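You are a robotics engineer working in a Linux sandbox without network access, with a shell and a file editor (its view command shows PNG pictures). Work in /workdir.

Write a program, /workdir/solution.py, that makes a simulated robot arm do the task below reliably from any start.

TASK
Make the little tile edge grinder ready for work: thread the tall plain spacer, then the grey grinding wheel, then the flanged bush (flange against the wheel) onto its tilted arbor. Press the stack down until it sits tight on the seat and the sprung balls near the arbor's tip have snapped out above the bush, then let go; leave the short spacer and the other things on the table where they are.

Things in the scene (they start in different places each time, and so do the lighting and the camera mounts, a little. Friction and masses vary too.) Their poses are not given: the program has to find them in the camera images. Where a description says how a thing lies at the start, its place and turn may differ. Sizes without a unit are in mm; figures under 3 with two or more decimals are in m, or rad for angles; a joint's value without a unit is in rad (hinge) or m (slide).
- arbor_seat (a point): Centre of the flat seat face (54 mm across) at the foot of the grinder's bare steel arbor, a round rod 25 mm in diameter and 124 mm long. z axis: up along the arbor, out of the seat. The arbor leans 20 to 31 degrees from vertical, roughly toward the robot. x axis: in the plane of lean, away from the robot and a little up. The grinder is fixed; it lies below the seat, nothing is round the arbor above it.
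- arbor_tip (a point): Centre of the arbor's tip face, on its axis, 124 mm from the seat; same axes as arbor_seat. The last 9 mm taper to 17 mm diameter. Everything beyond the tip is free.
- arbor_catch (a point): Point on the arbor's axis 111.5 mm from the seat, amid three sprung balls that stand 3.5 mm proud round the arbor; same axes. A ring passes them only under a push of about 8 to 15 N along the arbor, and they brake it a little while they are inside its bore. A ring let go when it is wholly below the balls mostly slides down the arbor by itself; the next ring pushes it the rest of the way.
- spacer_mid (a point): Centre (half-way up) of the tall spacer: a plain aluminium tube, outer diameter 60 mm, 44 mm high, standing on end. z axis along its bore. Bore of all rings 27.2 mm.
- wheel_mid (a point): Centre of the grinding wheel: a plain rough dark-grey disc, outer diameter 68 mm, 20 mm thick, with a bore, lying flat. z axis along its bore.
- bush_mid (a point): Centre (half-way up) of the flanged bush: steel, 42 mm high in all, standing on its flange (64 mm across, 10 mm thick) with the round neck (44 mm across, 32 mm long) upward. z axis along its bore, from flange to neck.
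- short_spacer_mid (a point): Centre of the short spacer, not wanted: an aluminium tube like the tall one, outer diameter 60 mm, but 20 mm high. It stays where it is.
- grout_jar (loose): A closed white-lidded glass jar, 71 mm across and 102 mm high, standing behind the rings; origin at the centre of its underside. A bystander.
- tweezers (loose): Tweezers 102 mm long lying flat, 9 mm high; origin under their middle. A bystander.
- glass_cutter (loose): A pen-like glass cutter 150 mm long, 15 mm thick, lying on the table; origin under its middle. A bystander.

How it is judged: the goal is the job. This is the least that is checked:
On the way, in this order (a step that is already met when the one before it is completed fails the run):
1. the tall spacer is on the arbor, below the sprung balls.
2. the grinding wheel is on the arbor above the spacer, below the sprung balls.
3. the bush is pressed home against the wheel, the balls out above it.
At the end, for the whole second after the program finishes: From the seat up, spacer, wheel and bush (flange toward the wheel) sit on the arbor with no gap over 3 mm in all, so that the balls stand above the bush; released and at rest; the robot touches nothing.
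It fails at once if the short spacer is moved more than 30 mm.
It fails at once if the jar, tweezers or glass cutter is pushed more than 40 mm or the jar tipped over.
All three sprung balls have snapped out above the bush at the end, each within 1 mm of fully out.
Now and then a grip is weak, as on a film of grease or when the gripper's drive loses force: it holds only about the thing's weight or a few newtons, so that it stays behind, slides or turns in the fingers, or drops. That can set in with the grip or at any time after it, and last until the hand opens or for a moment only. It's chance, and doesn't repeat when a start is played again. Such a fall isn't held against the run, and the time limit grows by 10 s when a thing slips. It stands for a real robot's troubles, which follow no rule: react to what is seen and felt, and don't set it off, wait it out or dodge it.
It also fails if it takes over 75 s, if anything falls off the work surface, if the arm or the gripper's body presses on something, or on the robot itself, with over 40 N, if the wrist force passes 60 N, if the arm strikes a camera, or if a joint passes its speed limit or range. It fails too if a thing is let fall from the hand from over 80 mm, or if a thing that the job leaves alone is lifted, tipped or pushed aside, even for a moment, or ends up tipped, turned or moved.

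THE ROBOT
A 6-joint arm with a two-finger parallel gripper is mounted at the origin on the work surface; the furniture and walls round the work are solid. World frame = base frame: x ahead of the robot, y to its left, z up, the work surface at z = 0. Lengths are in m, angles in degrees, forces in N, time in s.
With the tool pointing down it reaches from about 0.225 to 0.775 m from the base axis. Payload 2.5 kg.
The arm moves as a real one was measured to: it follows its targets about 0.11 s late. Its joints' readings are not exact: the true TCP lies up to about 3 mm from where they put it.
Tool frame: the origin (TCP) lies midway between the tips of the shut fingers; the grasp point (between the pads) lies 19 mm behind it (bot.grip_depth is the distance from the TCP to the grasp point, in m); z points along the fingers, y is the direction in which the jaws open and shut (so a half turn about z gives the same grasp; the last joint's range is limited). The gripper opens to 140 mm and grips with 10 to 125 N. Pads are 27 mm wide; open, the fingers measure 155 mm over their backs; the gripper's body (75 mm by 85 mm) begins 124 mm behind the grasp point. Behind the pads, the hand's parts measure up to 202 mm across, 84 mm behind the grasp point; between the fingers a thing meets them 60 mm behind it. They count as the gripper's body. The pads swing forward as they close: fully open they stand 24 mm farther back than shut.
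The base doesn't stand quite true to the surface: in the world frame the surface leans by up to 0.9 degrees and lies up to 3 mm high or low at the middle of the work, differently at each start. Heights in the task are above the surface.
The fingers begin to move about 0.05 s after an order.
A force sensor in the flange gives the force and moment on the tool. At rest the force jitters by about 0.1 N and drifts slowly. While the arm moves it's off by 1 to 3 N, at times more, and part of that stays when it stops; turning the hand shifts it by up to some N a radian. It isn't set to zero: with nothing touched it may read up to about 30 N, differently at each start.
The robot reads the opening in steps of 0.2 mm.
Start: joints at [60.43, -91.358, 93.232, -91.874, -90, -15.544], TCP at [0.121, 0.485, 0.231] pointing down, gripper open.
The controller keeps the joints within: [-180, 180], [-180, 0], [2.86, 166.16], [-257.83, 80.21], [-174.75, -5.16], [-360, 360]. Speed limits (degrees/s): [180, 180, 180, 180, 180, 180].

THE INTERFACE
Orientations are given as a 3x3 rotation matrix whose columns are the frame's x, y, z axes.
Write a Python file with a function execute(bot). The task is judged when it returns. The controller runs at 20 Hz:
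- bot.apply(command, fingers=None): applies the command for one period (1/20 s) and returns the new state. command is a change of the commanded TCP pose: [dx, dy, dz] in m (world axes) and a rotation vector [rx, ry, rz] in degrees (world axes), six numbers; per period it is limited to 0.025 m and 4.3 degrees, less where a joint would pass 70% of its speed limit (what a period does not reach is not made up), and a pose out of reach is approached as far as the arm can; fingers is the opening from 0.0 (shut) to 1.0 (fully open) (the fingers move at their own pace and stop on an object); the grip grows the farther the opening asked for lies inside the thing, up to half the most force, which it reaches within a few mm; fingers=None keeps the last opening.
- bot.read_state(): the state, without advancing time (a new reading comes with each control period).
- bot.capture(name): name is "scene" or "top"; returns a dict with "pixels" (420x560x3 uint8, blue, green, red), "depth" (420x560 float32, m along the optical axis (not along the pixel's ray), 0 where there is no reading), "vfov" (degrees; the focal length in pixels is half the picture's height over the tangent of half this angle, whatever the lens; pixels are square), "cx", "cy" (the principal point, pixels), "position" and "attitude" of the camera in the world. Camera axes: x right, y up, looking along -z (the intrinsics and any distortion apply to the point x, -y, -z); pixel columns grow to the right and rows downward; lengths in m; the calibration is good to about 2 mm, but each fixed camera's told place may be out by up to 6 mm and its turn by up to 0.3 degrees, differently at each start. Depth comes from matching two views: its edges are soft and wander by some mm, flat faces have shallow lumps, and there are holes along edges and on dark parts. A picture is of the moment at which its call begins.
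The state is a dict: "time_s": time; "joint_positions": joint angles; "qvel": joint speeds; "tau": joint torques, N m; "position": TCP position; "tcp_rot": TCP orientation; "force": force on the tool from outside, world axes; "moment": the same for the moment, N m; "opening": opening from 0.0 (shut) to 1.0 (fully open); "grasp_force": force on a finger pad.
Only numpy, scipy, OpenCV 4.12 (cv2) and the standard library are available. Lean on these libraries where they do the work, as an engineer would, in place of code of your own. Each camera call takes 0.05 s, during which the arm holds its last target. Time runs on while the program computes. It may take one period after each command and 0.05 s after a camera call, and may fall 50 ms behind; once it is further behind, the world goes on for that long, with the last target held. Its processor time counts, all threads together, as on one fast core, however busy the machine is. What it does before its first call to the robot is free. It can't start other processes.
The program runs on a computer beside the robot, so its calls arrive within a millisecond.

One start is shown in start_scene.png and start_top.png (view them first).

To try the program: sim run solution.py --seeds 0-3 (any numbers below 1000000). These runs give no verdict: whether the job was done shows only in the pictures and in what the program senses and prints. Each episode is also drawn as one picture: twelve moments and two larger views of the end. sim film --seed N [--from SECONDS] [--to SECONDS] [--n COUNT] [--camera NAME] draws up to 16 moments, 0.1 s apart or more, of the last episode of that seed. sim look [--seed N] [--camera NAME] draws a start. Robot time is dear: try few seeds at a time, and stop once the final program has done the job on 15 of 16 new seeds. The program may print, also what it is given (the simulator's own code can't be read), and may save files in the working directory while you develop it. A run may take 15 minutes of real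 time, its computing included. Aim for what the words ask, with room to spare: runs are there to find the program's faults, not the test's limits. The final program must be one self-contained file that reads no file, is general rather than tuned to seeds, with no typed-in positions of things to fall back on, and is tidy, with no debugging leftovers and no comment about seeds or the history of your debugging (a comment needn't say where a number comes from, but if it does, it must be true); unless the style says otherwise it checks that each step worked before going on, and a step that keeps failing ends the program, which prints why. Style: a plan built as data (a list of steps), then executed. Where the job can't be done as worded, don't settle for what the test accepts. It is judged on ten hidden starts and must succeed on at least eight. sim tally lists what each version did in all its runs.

View /workdir/start_scene.png

View /workdir/start_top.png

```bash
cd /workdir; ls -la; sim --help; sim run --help; sim film --help; sim look --help; nproc; python3 -V; python3 -c "import matplotlib; print(matplotlib.__version__)"
```

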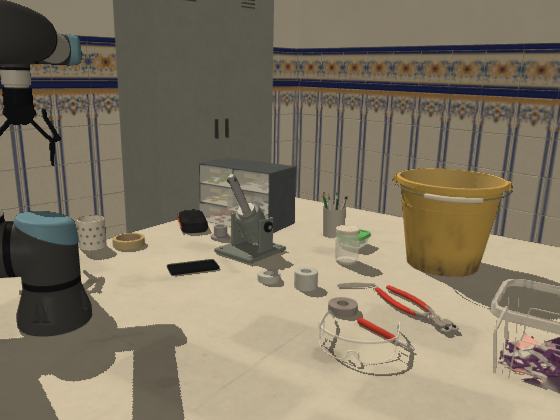

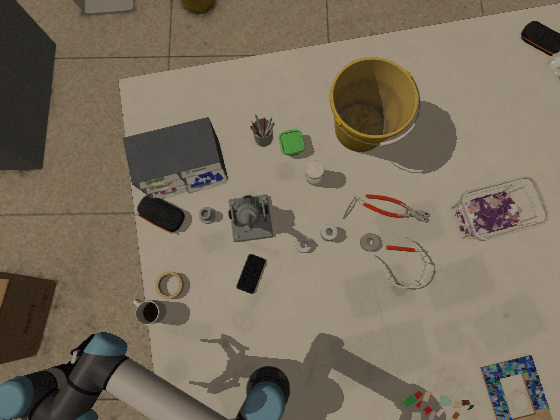

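```text
total 644
drwxr-xr-x  3 agent agent   4096 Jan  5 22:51 .
drwxr-xr-x 23 root  root    4096 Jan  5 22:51 ..
drwxr-xr-x  2 agent agent   4096 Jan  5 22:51 pics
-rw-r--r--  1 agent agent 283658 Jan  1  1970 start_scene.png
-rw-r--r--  1 agent agent 359162 Jan  1  1970 start_top.png
usage: sim [-h] {run,look,film,tally} ...

positional arguments:
  {run,look,film,tally}

options:
  -h, --help            show this help message and exit
usage: sim run [-h] [--seeds SEEDS] [--film] program

positional arguments:
  program

options:
  -h, --help     show this help message and exit
  --seeds SEEDS
  --film
usage: sim film [-h] [--seed SEED] [--from START] [--to STOP] [--n N]
                [--camera CAMERA]

options:
  -h, --help       show this help message and exit
  --seed SEED
  --from START
  --to STOP
  --n N
  --camera CAMERA
usage: sim look [-h] [--seed SEED] [--camera CAMERA]

options:
  -h, --help       show this help message and exit
  --seed SEED
  --camera CAMERA
4
Python 3.13.15
Traceback (most recent call last):
  File "<string>", line 1, in <module>
    import matplotlib; print(matplotlib.__version__)
    ^^^^^^^^^^^^^^^^^
ModuleNotFoundError: No module named 'matplotlib'
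```

```bash
cd /workdir; mkdir -p data; cat > grab.py <<'E'
import numpy as np, pickle, time, os
def execute(bot):
    out={'state':bot.read_state()}
    for n in ('scene','top'):
        out[n]=[bot.capture(n) for _ in range(4)]
    k=int(abs(out['top'][0]['position'][0])*1e6)%100000
    pickle.dump(out,open('/workdir/data/g_%d.pkl'%k,'wb'))
    print(k,out['state'])
    for n in ('scene','top'):
        print({a:b for a,b in out[n][0].items() if a not in('pixels','depth')})
E
time sim run grab.py --seeds 0-7; ls data pics; sim tally
```

```text
seed 0: ran (1.7 s)
  peaks (forces smoothed over 0.04 s; joint_speed as a share of its limit): {'wrist_N': 0.02, 'joint_speed': 0.0}
  printed:
    45053 {'time_s': 0.0, 'joint_positions': array([ 60.42940029, -91.35812043,  93.23237997, -91.87378245,
           -90.00021046, -15.5454909 ]), 'qvel': array([ 0.00233521, -0.01345245, -0.08403886,  0.00445796, -0.05906953,
           -0.01018056]), 'tau': array([ 4.21722333e-02, -2.27859919e+01, -2.36767944e+01, -2.66412443e+00,
           -1.28420746e-02,  1.59295200e-02]), 'position': array([0.12117874, 0.48509797, 0.23119296]), 'tcp_rot': array([[ 2.42347087e-01,  9.70189615e-01, -9.14473151e-07],
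           [ 9.70189615e-01, -2.42347087e-01, -9.05492616e-06],
           [-9.00661524e-06,  1.30722262e-06, -1.00000000e+00]]), 'force': array([  5.10052412,   9.27740401, -15.50610979]), 'moment': array([ 0.24066519, -0.30482193, -0.10256326]), 'grasp_force': 0.0, 'opening': 0.9995571428571428}
    {'vfov': 43.90313485708531, 'cx': 274.5881985545669, 'cy': 212.6396643395562, 'position': array([-0.35278577, -1.07677843,  0.50098358]), 'attitude': array([[ 0.72417815,  0.19218332, -0.66229267],
           [-0.68858789,  0.14917176, -0.70964393],
           [-0.03758636,  0.96995534,  0.24036203]])}
    {'vfov': 56.91113168403611, 'cx': 284.6222647340728, 'cy': 216.5207495806725, 'position': array([ 0.34505366, -0.07226682,  1.46052436]), 'attitude': array([[ 0.0025854 ,  0.98299244, -0.18362784],
           [-0.99997891,  0.00144723, -0.00633196],
           [-0.00595851,  0.18364034,  0.98297544]])}
seed 1: ran (1.7 s)
  peaks (forces smoothed over 0.04 s; joint_speed as a share of its limit): {'wrist_N': 0.03, 'joint_speed': 0.0}
  printed:
    62516 {'time_s': 0.0, 'joint_positions': array([ 60.43008784, -91.35812043,  93.23169242, -91.87378245,
           -90.00021046, -15.5441158 ]), 'qvel': array([ 0.00092255, -0.00185129, -0.04595483,  0.01649728,  0.06252683,
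            0.04089153]), 'tau': array([-3.15400581e-01, -2.22367189e+01, -2.36934063e+01, -2.68488144e+00,
            1.95743153e-02,  3.69199685e-02]), 'position': array([0.12117503, 0.48510315, 0.23119886]), 'tcp_rot': array([[ 2.42358729e-01,  9.70186707e-01,  5.00745790e-06],
           [ 9.70186707e-01, -2.42358729e-01,  1.38211319e-06],
           [ 2.55450898e-06,  4.52320189e-06, -1.00000000e+00]]), 'force': array([ 1.23629277, -9.21931057, -4.00857503]), 'moment': array([-0.09852392,  0.032259  , -0.09473986]), 'grasp_force': 0.0, 'opening': 0.9995571428571428}
    {'vfov': 43.90313485708531, 'cx': 274.5881985545669, 'cy': 212.6396643395562, 'position': array([-0.3303476 , -1.05375503,  0.5210177 ]), 'attitude': array([[ 0.7261292 ,  0.18541533, -0.66208575],
           [-0.68745284,  0.1789235 , -0.703843  ],
           [-0.01204058,  0.96623369,  0.25738588]])}
    {'vfov': 56.91113168403611, 'cx': 284.6222647340728, 'cy': 216.5207495806725, 'position': array([ 0.36251613, -0.06956944,  1.45583014]), 'attitude': array([[-0.01902298,  0.98888869, -0.14743572],
           [-0.99980778, -0.01811489,  0.00749966],
           [ 0.00474555,  0.14755005,  0.98904321]])}
seed 2: ran (1.7 s)
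  peaks (forces smoothed over 0.04 s; joint_speed as a share of its limit): {'wrist_N': 0.02, 'joint_speed': 0.0}
  printed:
    26812 {'time_s': 0.0, 'joint_positions': array([ 60.43077538, -91.35812043,  93.23237997, -91.87378245,
           -90.00021046, -15.5441158 ]), 'qvel': array([-0.02109998, -0.02314798,  0.03300819, -0.00214269,  0.02394627,
           -0.04446409]), 'tau': array([ 1.30178737e-01, -2.30113592e+01, -2.36690917e+01, -2.65863812e+00,
           -6.25548563e-03, -2.85610111e-02]), 'position': array([0.12116709, 0.48510088, 0.23119296]), 'tcp_rot': array([[ 2.42347087e-01,  9.70189615e-01, -9.14255833e-07],
           [ 9.70189615e-01, -2.42347087e-01, -9.05494811e-06],
           [-9.00658386e-06,  1.30743878e-06, -1.00000000e+00]]), 'force': array([ -0.38605387,  -3.20490441, -13.40669277]), 'moment': array([ 0.09662735,  0.19079272, -0.04750832]), 'grasp_force': 0.0, 'opening': 0.9995571428571428}
    {'vfov': 43.90313485708531, 'cx': 274.5881985545669, 'cy': 212.6396643395562, 'position': array([-0.35892377, -1.07814947,  0.50152986]), 'attitude': array([[ 0.72806813,  0.16829274, -0.66452566],
           [-0.68550294,  0.17650069, -0.70635205],
           [-0.00158468,  0.96980671,  0.24386969]])}
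    {'vfov': 56.91113168403611, 'cx': 284.6222647340728, 'cy': 216.5207495806725, 'position': array([ 0.32681223, -0.09370657,  1.4807466 ]), 'attitude': array([[-0.02897738,  0.98289655, -0.18186447],
           [-0.99940891, -0.03185567, -0.01292486],
           [-0.01849722,  0.18138244,  0.98323866]])}
seed 3: ran (1.7 s)
  peaks (forces smoothed over 0.04 s; joint_speed as a share of its limit): {'wrist_N': 0.03, 'joint_speed': 0.0}
  printed:
    24022 {'time_s': 0.0, 'joint_positions': array([ 60.43008784, -91.35812043,  93.23169242, -91.87378245,
           -89.99952291, -15.5441158 ]), 'qvel': array([-0.01788733,  0.03476347, -0.04993805,  0.07416636, -0.02855529,
           -0.01355965]), 'tau': array([ 4.17806716e-01, -2.31019478e+01, -2.36748570e+01, -2.61269977e+00,
            3.86747113e-02, -5.66335934e-03]), 'position': array([0.12117144, 0.48510519, 0.23119886]), 'tcp_rot': array([[ 2.42358729e-01,  9.70186707e-01, -5.42959243e-06],
           [ 9.70186707e-01, -2.42358729e-01,  7.30393558e-06],
           [ 5.77027209e-06, -7.03789095e-06, -1.00000000e+00]]), 'force': array([4.49296391, 0.2386376 , 0.92098463]), 'moment': array([ 0.00501385, -0.0601021 , -0.02859604]), 'grasp_force': 0.0, 'opening': 0.9995571428571428}
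    {'vfov': 43.90313485708531, 'cx': 274.5881985545669, 'cy': 212.6396643395562, 'position': array([-0.35559567, -1.06338161,  0.49879728]), 'attitude': array([[ 0.74050128,  0.13397703, -0.65856511],
           [-0.67119296,  0.19704819, -0.71461319],
           [ 0.03402731,  0.97119625,  0.23583888]])}
    {'vfov': 56.91113168403611, 'cx': 284.6222647340728, 'cy': 216.5207495806725, 'position': array([ 0.32402236, -0.08508093,  1.47102361]), 'attitude': array([[-0.01223417,  0.983328  , -0.18142869],
           [-0.99988174, -0.01372135, -0.00694414],
           [-0.00931781,  0.18132228,  0.98337959]])}
seed 4: ran (1.7 s)
  peaks (forces smoothed over 0.04 s; joint_speed as a share of its limit): {'wrist_N': 0.02, 'joint_speed': 0.0}
  printed:
    59433 {'time_s': 0.0, 'joint_positions': array([ 60.43008784, -91.35812043,  93.23169242, -91.8730949 ,
           -90.00021046, -15.5441158 ]), 'qvel': array([-0.02014733,  0.01777922, -0.00837658, -0.03927124, -0.02472916,
           -0.0055343 ]), 'tau': array([-2.35542275e-01, -2.23124805e+01, -2.37240352e+01, -2.67547149e+00,
           -4.84021284e-02, -2.17373310e-02]), 'position': array([0.12117299, 0.48509956, 0.23119766]), 'tcp_rot': array([[ 2.42358729e-01,  9.70186707e-01, -9.14364492e-07],
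           [ 9.70186707e-01, -2.42358729e-01, -9.05493714e-06],
           [-9.00658386e-06,  1.30743878e-06, -1.00000000e+00]]), 'force': array([-11.47309637,  -1.19310543,  -3.33621114]), 'moment': array([ 0.00049   ,  0.36127075, -0.12099905]), 'grasp_force': 0.0, 'opening': 0.9995571428571428}
    {'vfov': 43.90313485708531, 'cx': 274.5881985545669, 'cy': 212.6396643395562, 'position': array([-0.33678779, -1.04895178,  0.54431256]), 'attitude': array([[ 7.25587621e-01,  1.92228684e-01, -6.60734998e-01],
           [-6.88129627e-01,  2.02036734e-01, -6.96892226e-01],
           [-4.69934987e-04,  9.60327700e-01,  2.78873606e-01]])}
    {'vfov': 56.91113168403611, 'cx': 284.6222647340728, 'cy': 216.5207495806725, 'position': array([ 0.35943304, -0.06871557,  1.4547291 ]), 'attitude': array([[-0.03245732,  0.98368871, -0.17692663],
           [-0.99945432, -0.03085841,  0.01178196],
           [ 0.00613011,  0.1772125 ,  0.98415352]])}
seed 5: ran (1.7 s)
  peaks (forces smoothed over 0.04 s; joint_speed as a share of its limit): {'wrist_N': 0.02, 'joint_speed': 0.0}
  printed:
    21473 {'time_s': 0.0, 'joint_positions': array([ 60.43008784, -91.35812043,  93.23169242, -91.87447   ,
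           -90.00021046, -15.54480335]), 'qvel': array([ 0.02051943,  0.05231668, -0.02893249, -0.06106947,  0.02180001,
            0.00389113]), 'tau': array([ 5.31407309e-02, -2.31451175e+01, -2.37152976e+01, -2.62323278e+00,
           -5.97103266e-02,  1.84409704e-02]), 'position': array([0.12117706, 0.48510674, 0.23120006]), 'tcp_rot': array([[ 2.42347086e-01,  9.70189615e-01,  1.09292803e-05],
           [ 9.70189615e-01, -2.42347087e-01,  1.18191635e-05],
           [ 1.41155089e-05,  7.73913439e-06, -1.00000000e+00]]), 'force': array([  1.90424363, -10.83249738,  -2.19717323]), 'moment': array([-0.63995155, -0.20329318,  0.44075923]), 'grasp_force': 0.0, 'opening': 0.9995571428571428}
    {'vfov': 43.90313485708531, 'cx': 274.5881985545669, 'cy': 212.6396643395562, 'position': array([-0.34587739, -1.05135711,  0.49452819]), 'attitude': array([[ 0.71945517,  0.17194092, -0.67291944],
           [-0.69416555,  0.14625044, -0.70480139],
           [-0.02276944,  0.9741905 ,  0.2245761 ]])}
    {'vfov': 56.91113168403611, 'cx': 284.6222647340728, 'cy': 216.5207495806725, 'position': array([ 0.32147361, -0.0914416 ,  1.47897116]), 'attitude': array([[-0.01961288,  0.98145166, -0.19070387],
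           [-0.99973203, -0.02159722, -0.00833233],
           [-0.01229645,  0.19048935,  0.98161225]])}
seed 6: ran (1.7 s)
  peaks (forces smoothed over 0.04 s; joint_speed as a share of its limit): {'wrist_N': 0.02, 'joint_speed': 0.0}
  printed:
    44698 {'time_s': 0.0, 'joint_positions': array([ 60.42940029, -91.35812043,  93.23169242, -91.87378245,
           -90.00089801, -15.5441158 ]), 'qvel': array([-0.03594298,  0.02602644,  0.02901127, -0.05915911,  0.01103182,
            0.03336395]), 'tau': array([-2.81995641e-01, -2.24712290e+01, -2.37082314e+01, -2.63156858e+00,
            1.70680027e-02,  1.77410981e-02]), 'position': array([0.12118444, 0.48509966, 0.23119886]), 'tcp_rot': array([[ 2.42370371e-01,  9.70183799e-01,  1.54444537e-05],
           [ 9.70183799e-01, -2.42370371e-01, -4.53989453e-06],
           [-6.61254135e-07,  1.60842947e-05, -1.00000000e+00]]), 'force': array([-4.62568531, 12.51278567,  1.34942963]), 'moment': array([0.3320965 , 0.10268694, 0.14163846]), 'grasp_force': 0.0, 'opening': 0.9995571428571428}
    {'vfov': 43.90313485708531, 'cx': 274.5881985545669, 'cy': 212.6396643395562, 'position': array([-0.32943999, -1.0460909 ,  0.54131409]), 'attitude': array([[ 0.72389684,  0.19840307, -0.66076439],
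           [-0.68929478,  0.16761258, -0.70482531],
           [-0.02908709,  0.96568227,  0.25809242]])}
    {'vfov': 56.91113168403611, 'cx': 284.6222647340728, 'cy': 216.5207495806725, 'position': array([ 0.34469822, -0.09496611,  1.48563851]), 'attitude': array([[ 0.02356831,  0.98600937, -0.16501535],
           [-0.99971574,  0.02265031, -0.00744287],
           [-0.00360109,  0.16514386,  0.98626291]])}
seed 7: ran (1.7 s)
  peaks (forces smoothed over 0.04 s; joint_speed as a share of its limit): {'wrist_N': 0.03, 'joint_speed': 0.0}
  printed:
    35579 {'time_s': 0.0, 'joint_positions': array([ 60.42940029, -91.35812043,  93.23169242, -91.87447   ,
           -90.00021046, -15.54480335]), 'qvel': array([-0.01792922, -0.00090999, -0.02318067,  0.00848962,  0.02141472,
            0.00249358]), 'tau': array([  0.24874959, -23.16033374, -23.69323526,  -2.56046304,
            -0.03111962,  -0.05522127]), 'position': array([0.12118289, 0.48510529, 0.23120006]), 'tcp_rot': array([[ 2.42358729e-01,  9.70186707e-01,  1.09294221e-05],
           [ 9.70186707e-01, -2.42358729e-01,  1.18190324e-05],
           [ 1.41155089e-05,  7.73913439e-06, -1.00000000e+00]]), 'force': array([ 2.66265033, -8.7566292 ,  0.90709127]), 'moment': array([-0.18442513, -0.05771973,  0.01479778]), 'grasp_force': 0.0, 'opening': 0.9995571428571428}
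    {'vfov': 43.90313485708531, 'cx': 274.5881985545669, 'cy': 212.6396643395562, 'position': array([-0.37032861, -1.07192472,  0.48605191]), 'attitude': array([[ 0.71221189,  0.16405874, -0.68252396],
           [-0.70171591,  0.14051842, -0.69846213],
           [-0.01868163,  0.97639096,  0.21520152]])}
    {'vfov': 56.91113168403611, 'cx': 284.6222647340728, 'cy': 216.5207495806725, 'position': array([ 0.33557947, -0.0794989 ,  1.44976839]), 'attitude': array([[-0.01569056,  0.98455747, -0.17435708],
           [-0.9997976 , -0.01325282,  0.0151369 ],
           [ 0.01259243,  0.17455929,  0.98456614]])}
8 run
data:
g_21473.pkl
g_24022.pkl
g_26812.pkl
g_35579.pkl
g_44698.pkl
g_45053.pkl
g_59433.pkl
g_62516.pkl

pics:
version 1, grab.py: 8 runs, on seeds 0-7; peak wrist force 0 N, highest fall 0 mm, largest shift of a thing to be left alone 1 mm
The program as it stands hasn't run.

real	0m23.410s
user	0m0.026s
sys	0m0.016s
```

```bash
cd /workdir; i=0; for k in 45053 62516 26812 24022 59433 21473 44698 35579; do mv data/g_$k.pkl data/s$i.pkl; i=$((i+1)); done
cat > v.py <<'E'
import numpy as np,cv2,pickle
def load(i): return pickle.load(open(f'data/s{i}.pkl','rb'))
def cloud(c,d=None):
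    d=c['depth'] if d is None else d
    f=210/np.tan(np.radians(c['vfov']/2))
    v,u=np.mgrid[:420,:560]
    p=np.stack([(u-c['cx'])/f*d,-(v-c['cy'])/f*d,-d],-1)
    return p@c['attitude'].T+c['position']
E
cat > a.py <<'E'
from v import *
T=[];S=[]
for i in range(8):
    D=load(i)
    T.append(cv2.resize(D['top'][0]['pixels'][100:340,130:450],None,fx=1.5,fy=1.5,interpolation=cv2.INTER_CUBIC))
    S.append(cv2.resize(D['scene'][0]['pixels'][140:380,110:430],None,fx=1.5,fy=1.5,interpolation=cv2.INTER_CUBIC))
cv2.imwrite('pics/t.png',np.vstack([np.hstack(T[:4]),np.hstack(T[4:])]))
cv2.imwrite('pics/s.png',np.vstack([np.hstack(S[:4]),np.hstack(S[4:])]))
D=load(0)
o=[]
for n in('top','scene'):
    c=D[n][0];P=cloud(c)
    a=cv2.applyColorMap(np.clip((P[...,2]+.02)/.04*255,0,255).astype(np.uint8),cv2.COLORMAP_JET);a[c['depth']==0]=0
    dd=D[n][1]['depth']-c['depth']
    b=cv2.applyColorMap(np.clip((dd+.005)/.01*255,0,255).astype(np.uint8),cv2.COLORMAP_JET)
    o.append(np.hstack([c['pixels'],a,b]))
    print(np.std(D[n][1]['pixels'].astype(float)-c['pixels']))
cv2.imwrite('pics/d.png',np.vstack(o))
E
python3 a.py
```

View /workdir/pics/t.png

View /workdir/pics/s.png

View /workdir/pics/d.png

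```text
2.397533014780624
0.7006847197528867
```

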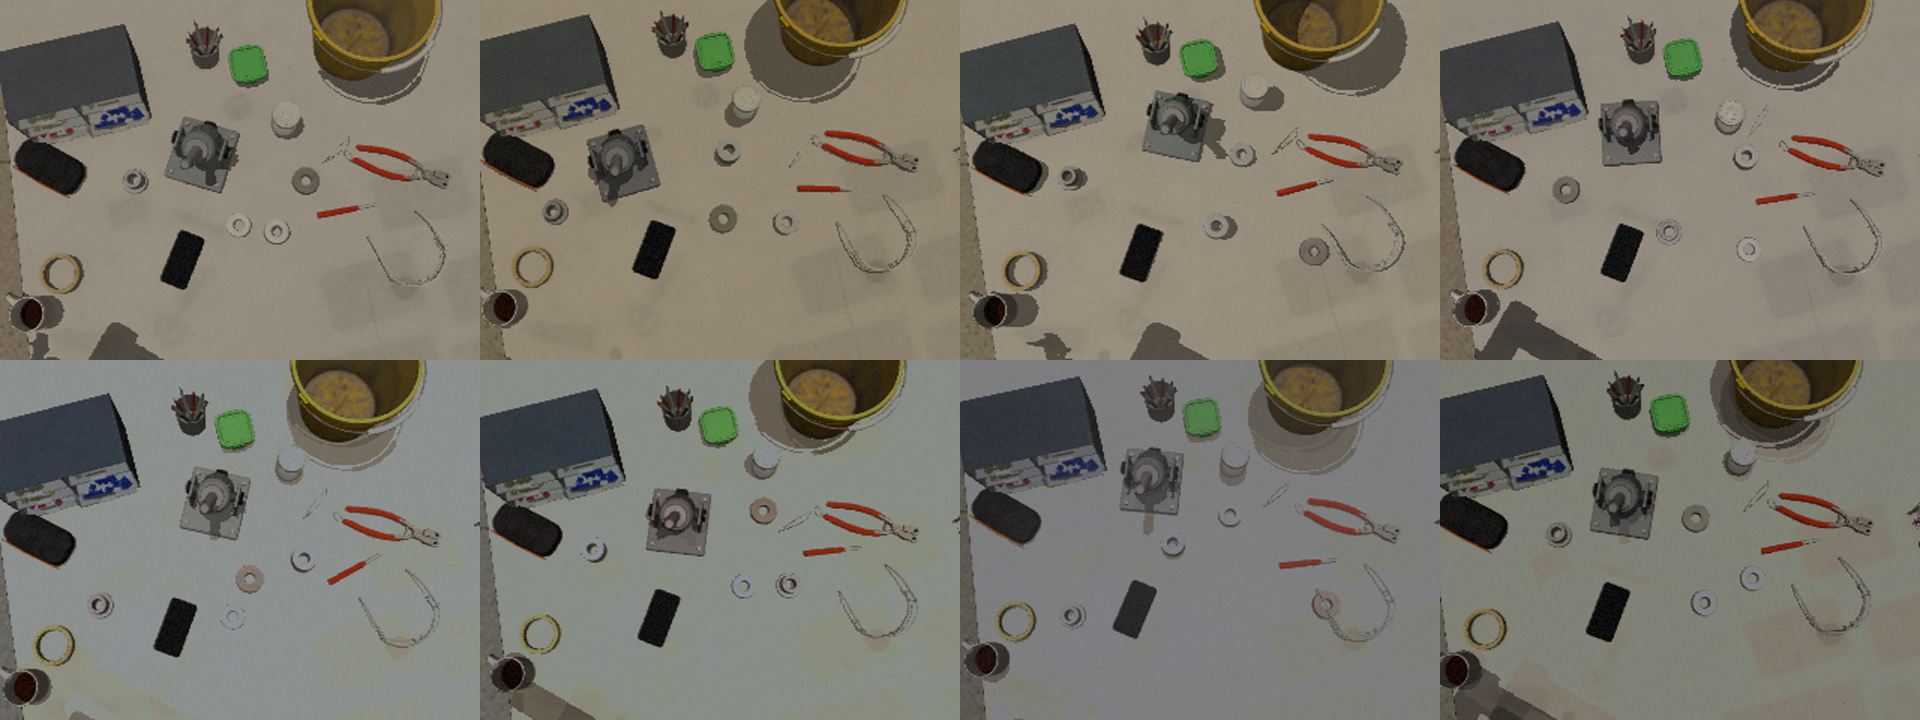

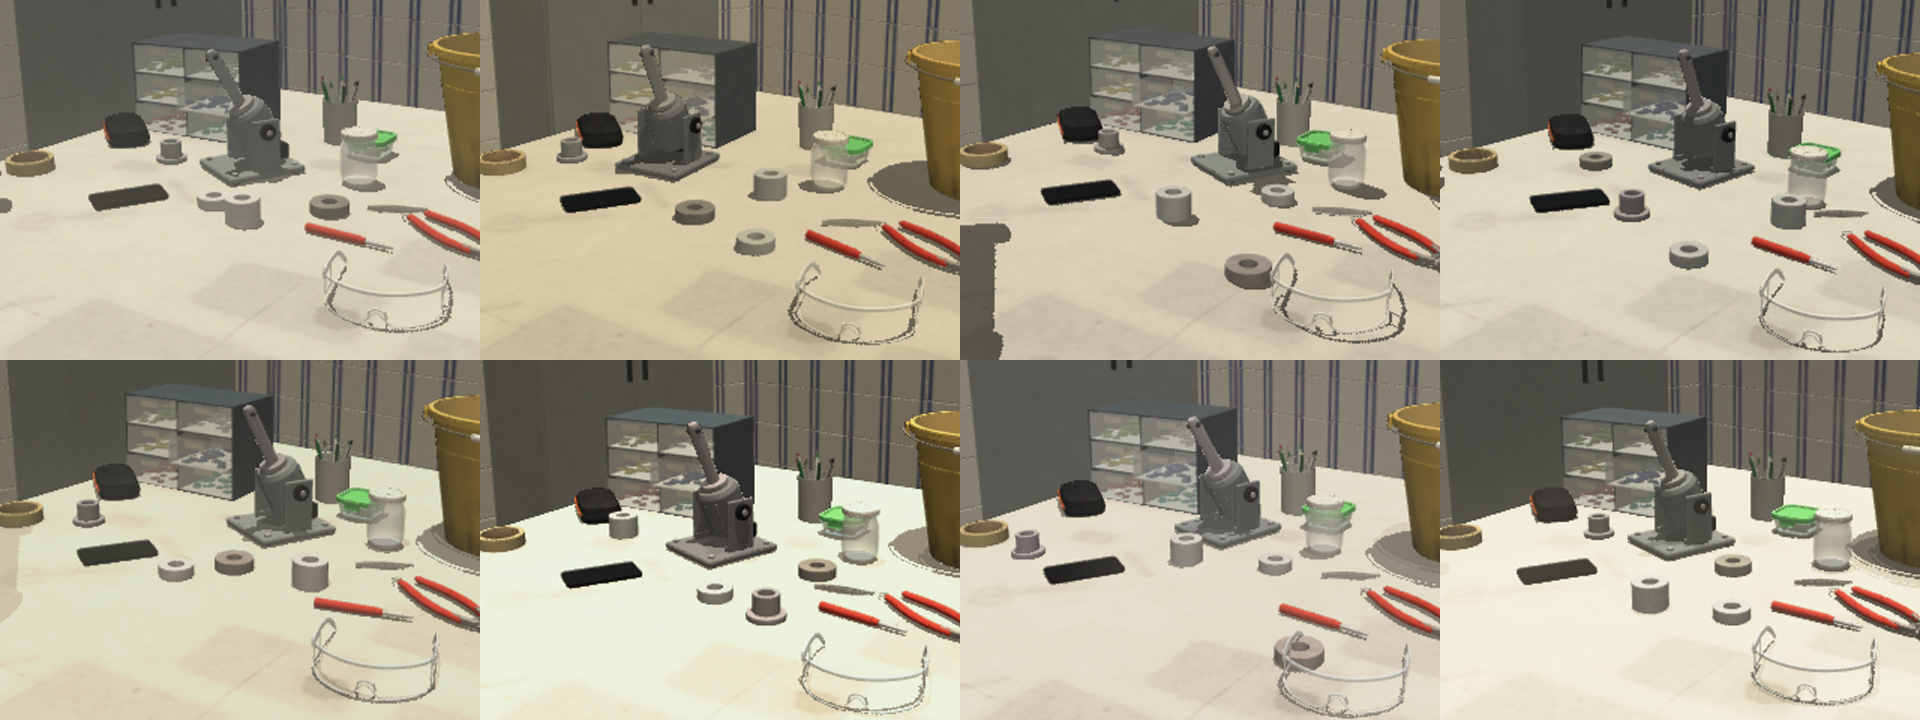

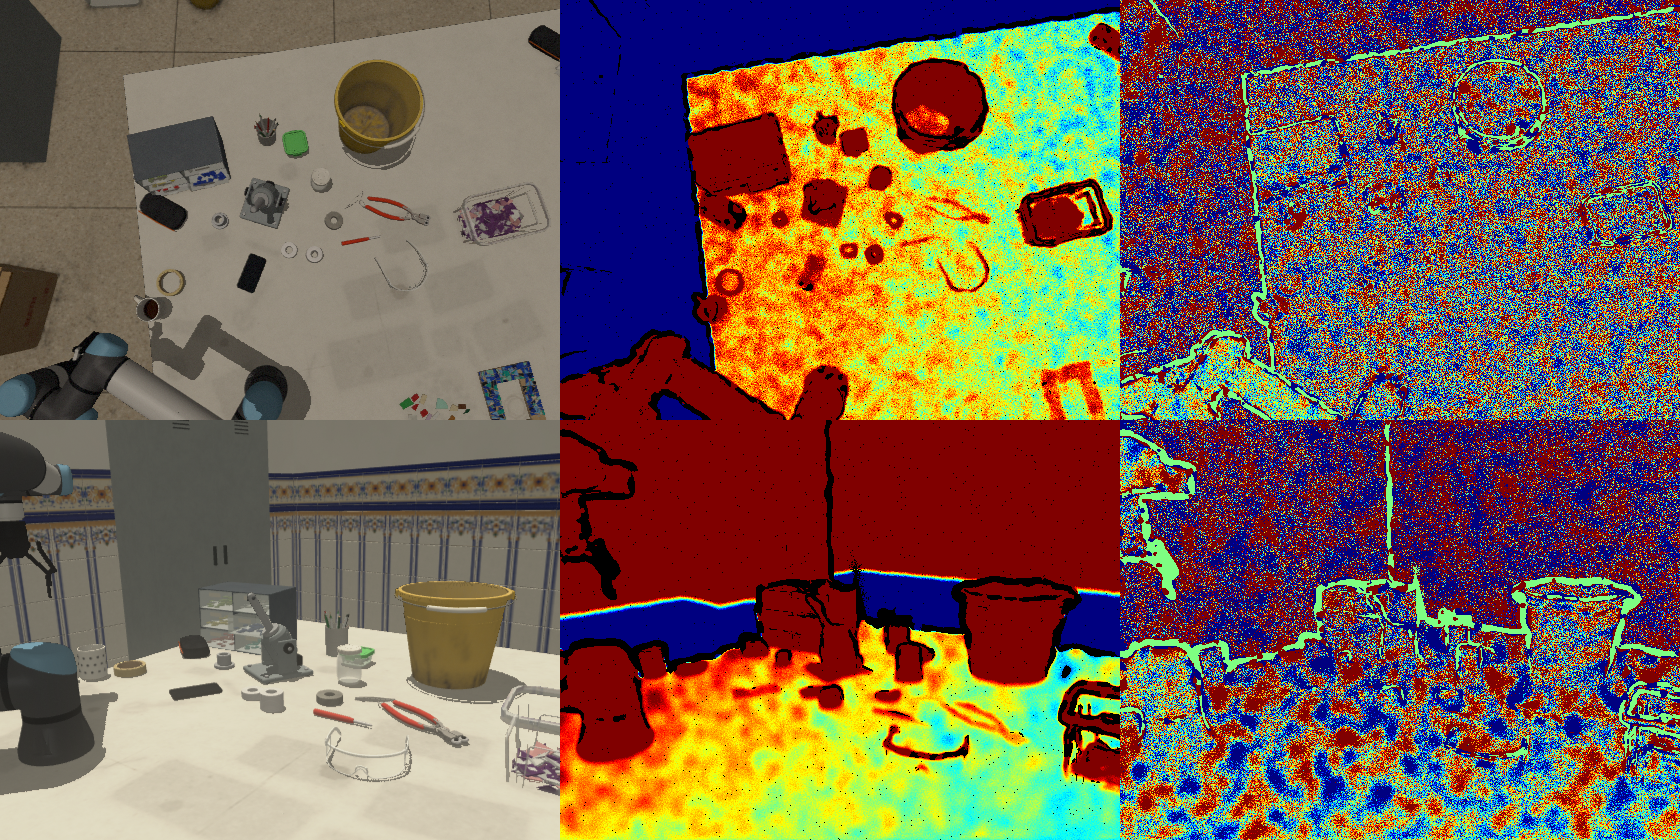

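```bash
cd /workdir; cat >> v.py <<'E'
def avg(cs):
    d=np.stack([c['depth'] for c in cs]);n=(d>0).sum(0)
    dm=np.where(n>=len(cs)/2,d.sum(0)/np.maximum(n,1),0)
    return np.mean([c['pixels'] for c in cs],0),dm
E
cat > a.py <<'E'
from v import *
rows=[]
for i in (0,6):
    D=load(i);r=[]
    for n,(y,x) in(('top',(160,220)),('scene',(165,220))):
        im,d=avg(D[n]);P=cloud(D[n][0],d)
        z=P[...,2] if n=='top' else (d-1.65)
        a=cv2.applyColorMap(np.clip((z)/.3*255,0,255).astype(np.uint8),cv2.COLORMAP_TURBO);a[d==0]=0
        for b in (np.clip(im*1.4,0,255).astype(np.uint8),a):
            r.append(cv2.resize(b[y:y+80,x:x+80],None,fx=6,fy=6,interpolation=cv2.INTER_NEAREST))
    rows.append(np.hstack(r))
r=[]
for n,(y,x) in(('top',(220,350)),('scene',(300,310))):
        im,d=avg(D[n]);P=cloud(D[n][0],d)
        a=cv2.applyColorMap(np.clip((P[...,2]+.01)/.08*255,0,255).astype(np.uint8),cv2.COLORMAP_TURBO);a[d==0]=0
        for b in (np.clip(im*1.2,0,255).astype(np.uint8),a):
            r.append(cv2.resize(b[y:y+80,x:x+80],None,fx=6,fy=6,interpolation=cv2.INTER_NEAREST))
rows.append(np.hstack(r))
cv2.imwrite('pics/d.png',np.vstack(rows))
E
python3 a.py; sim look --seed 6; ls pics
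```

View /workdir/pics/d.png

```text
picture: /workdir/pics/look_1.png
d.png
look_1.png
s.png
t.png
```

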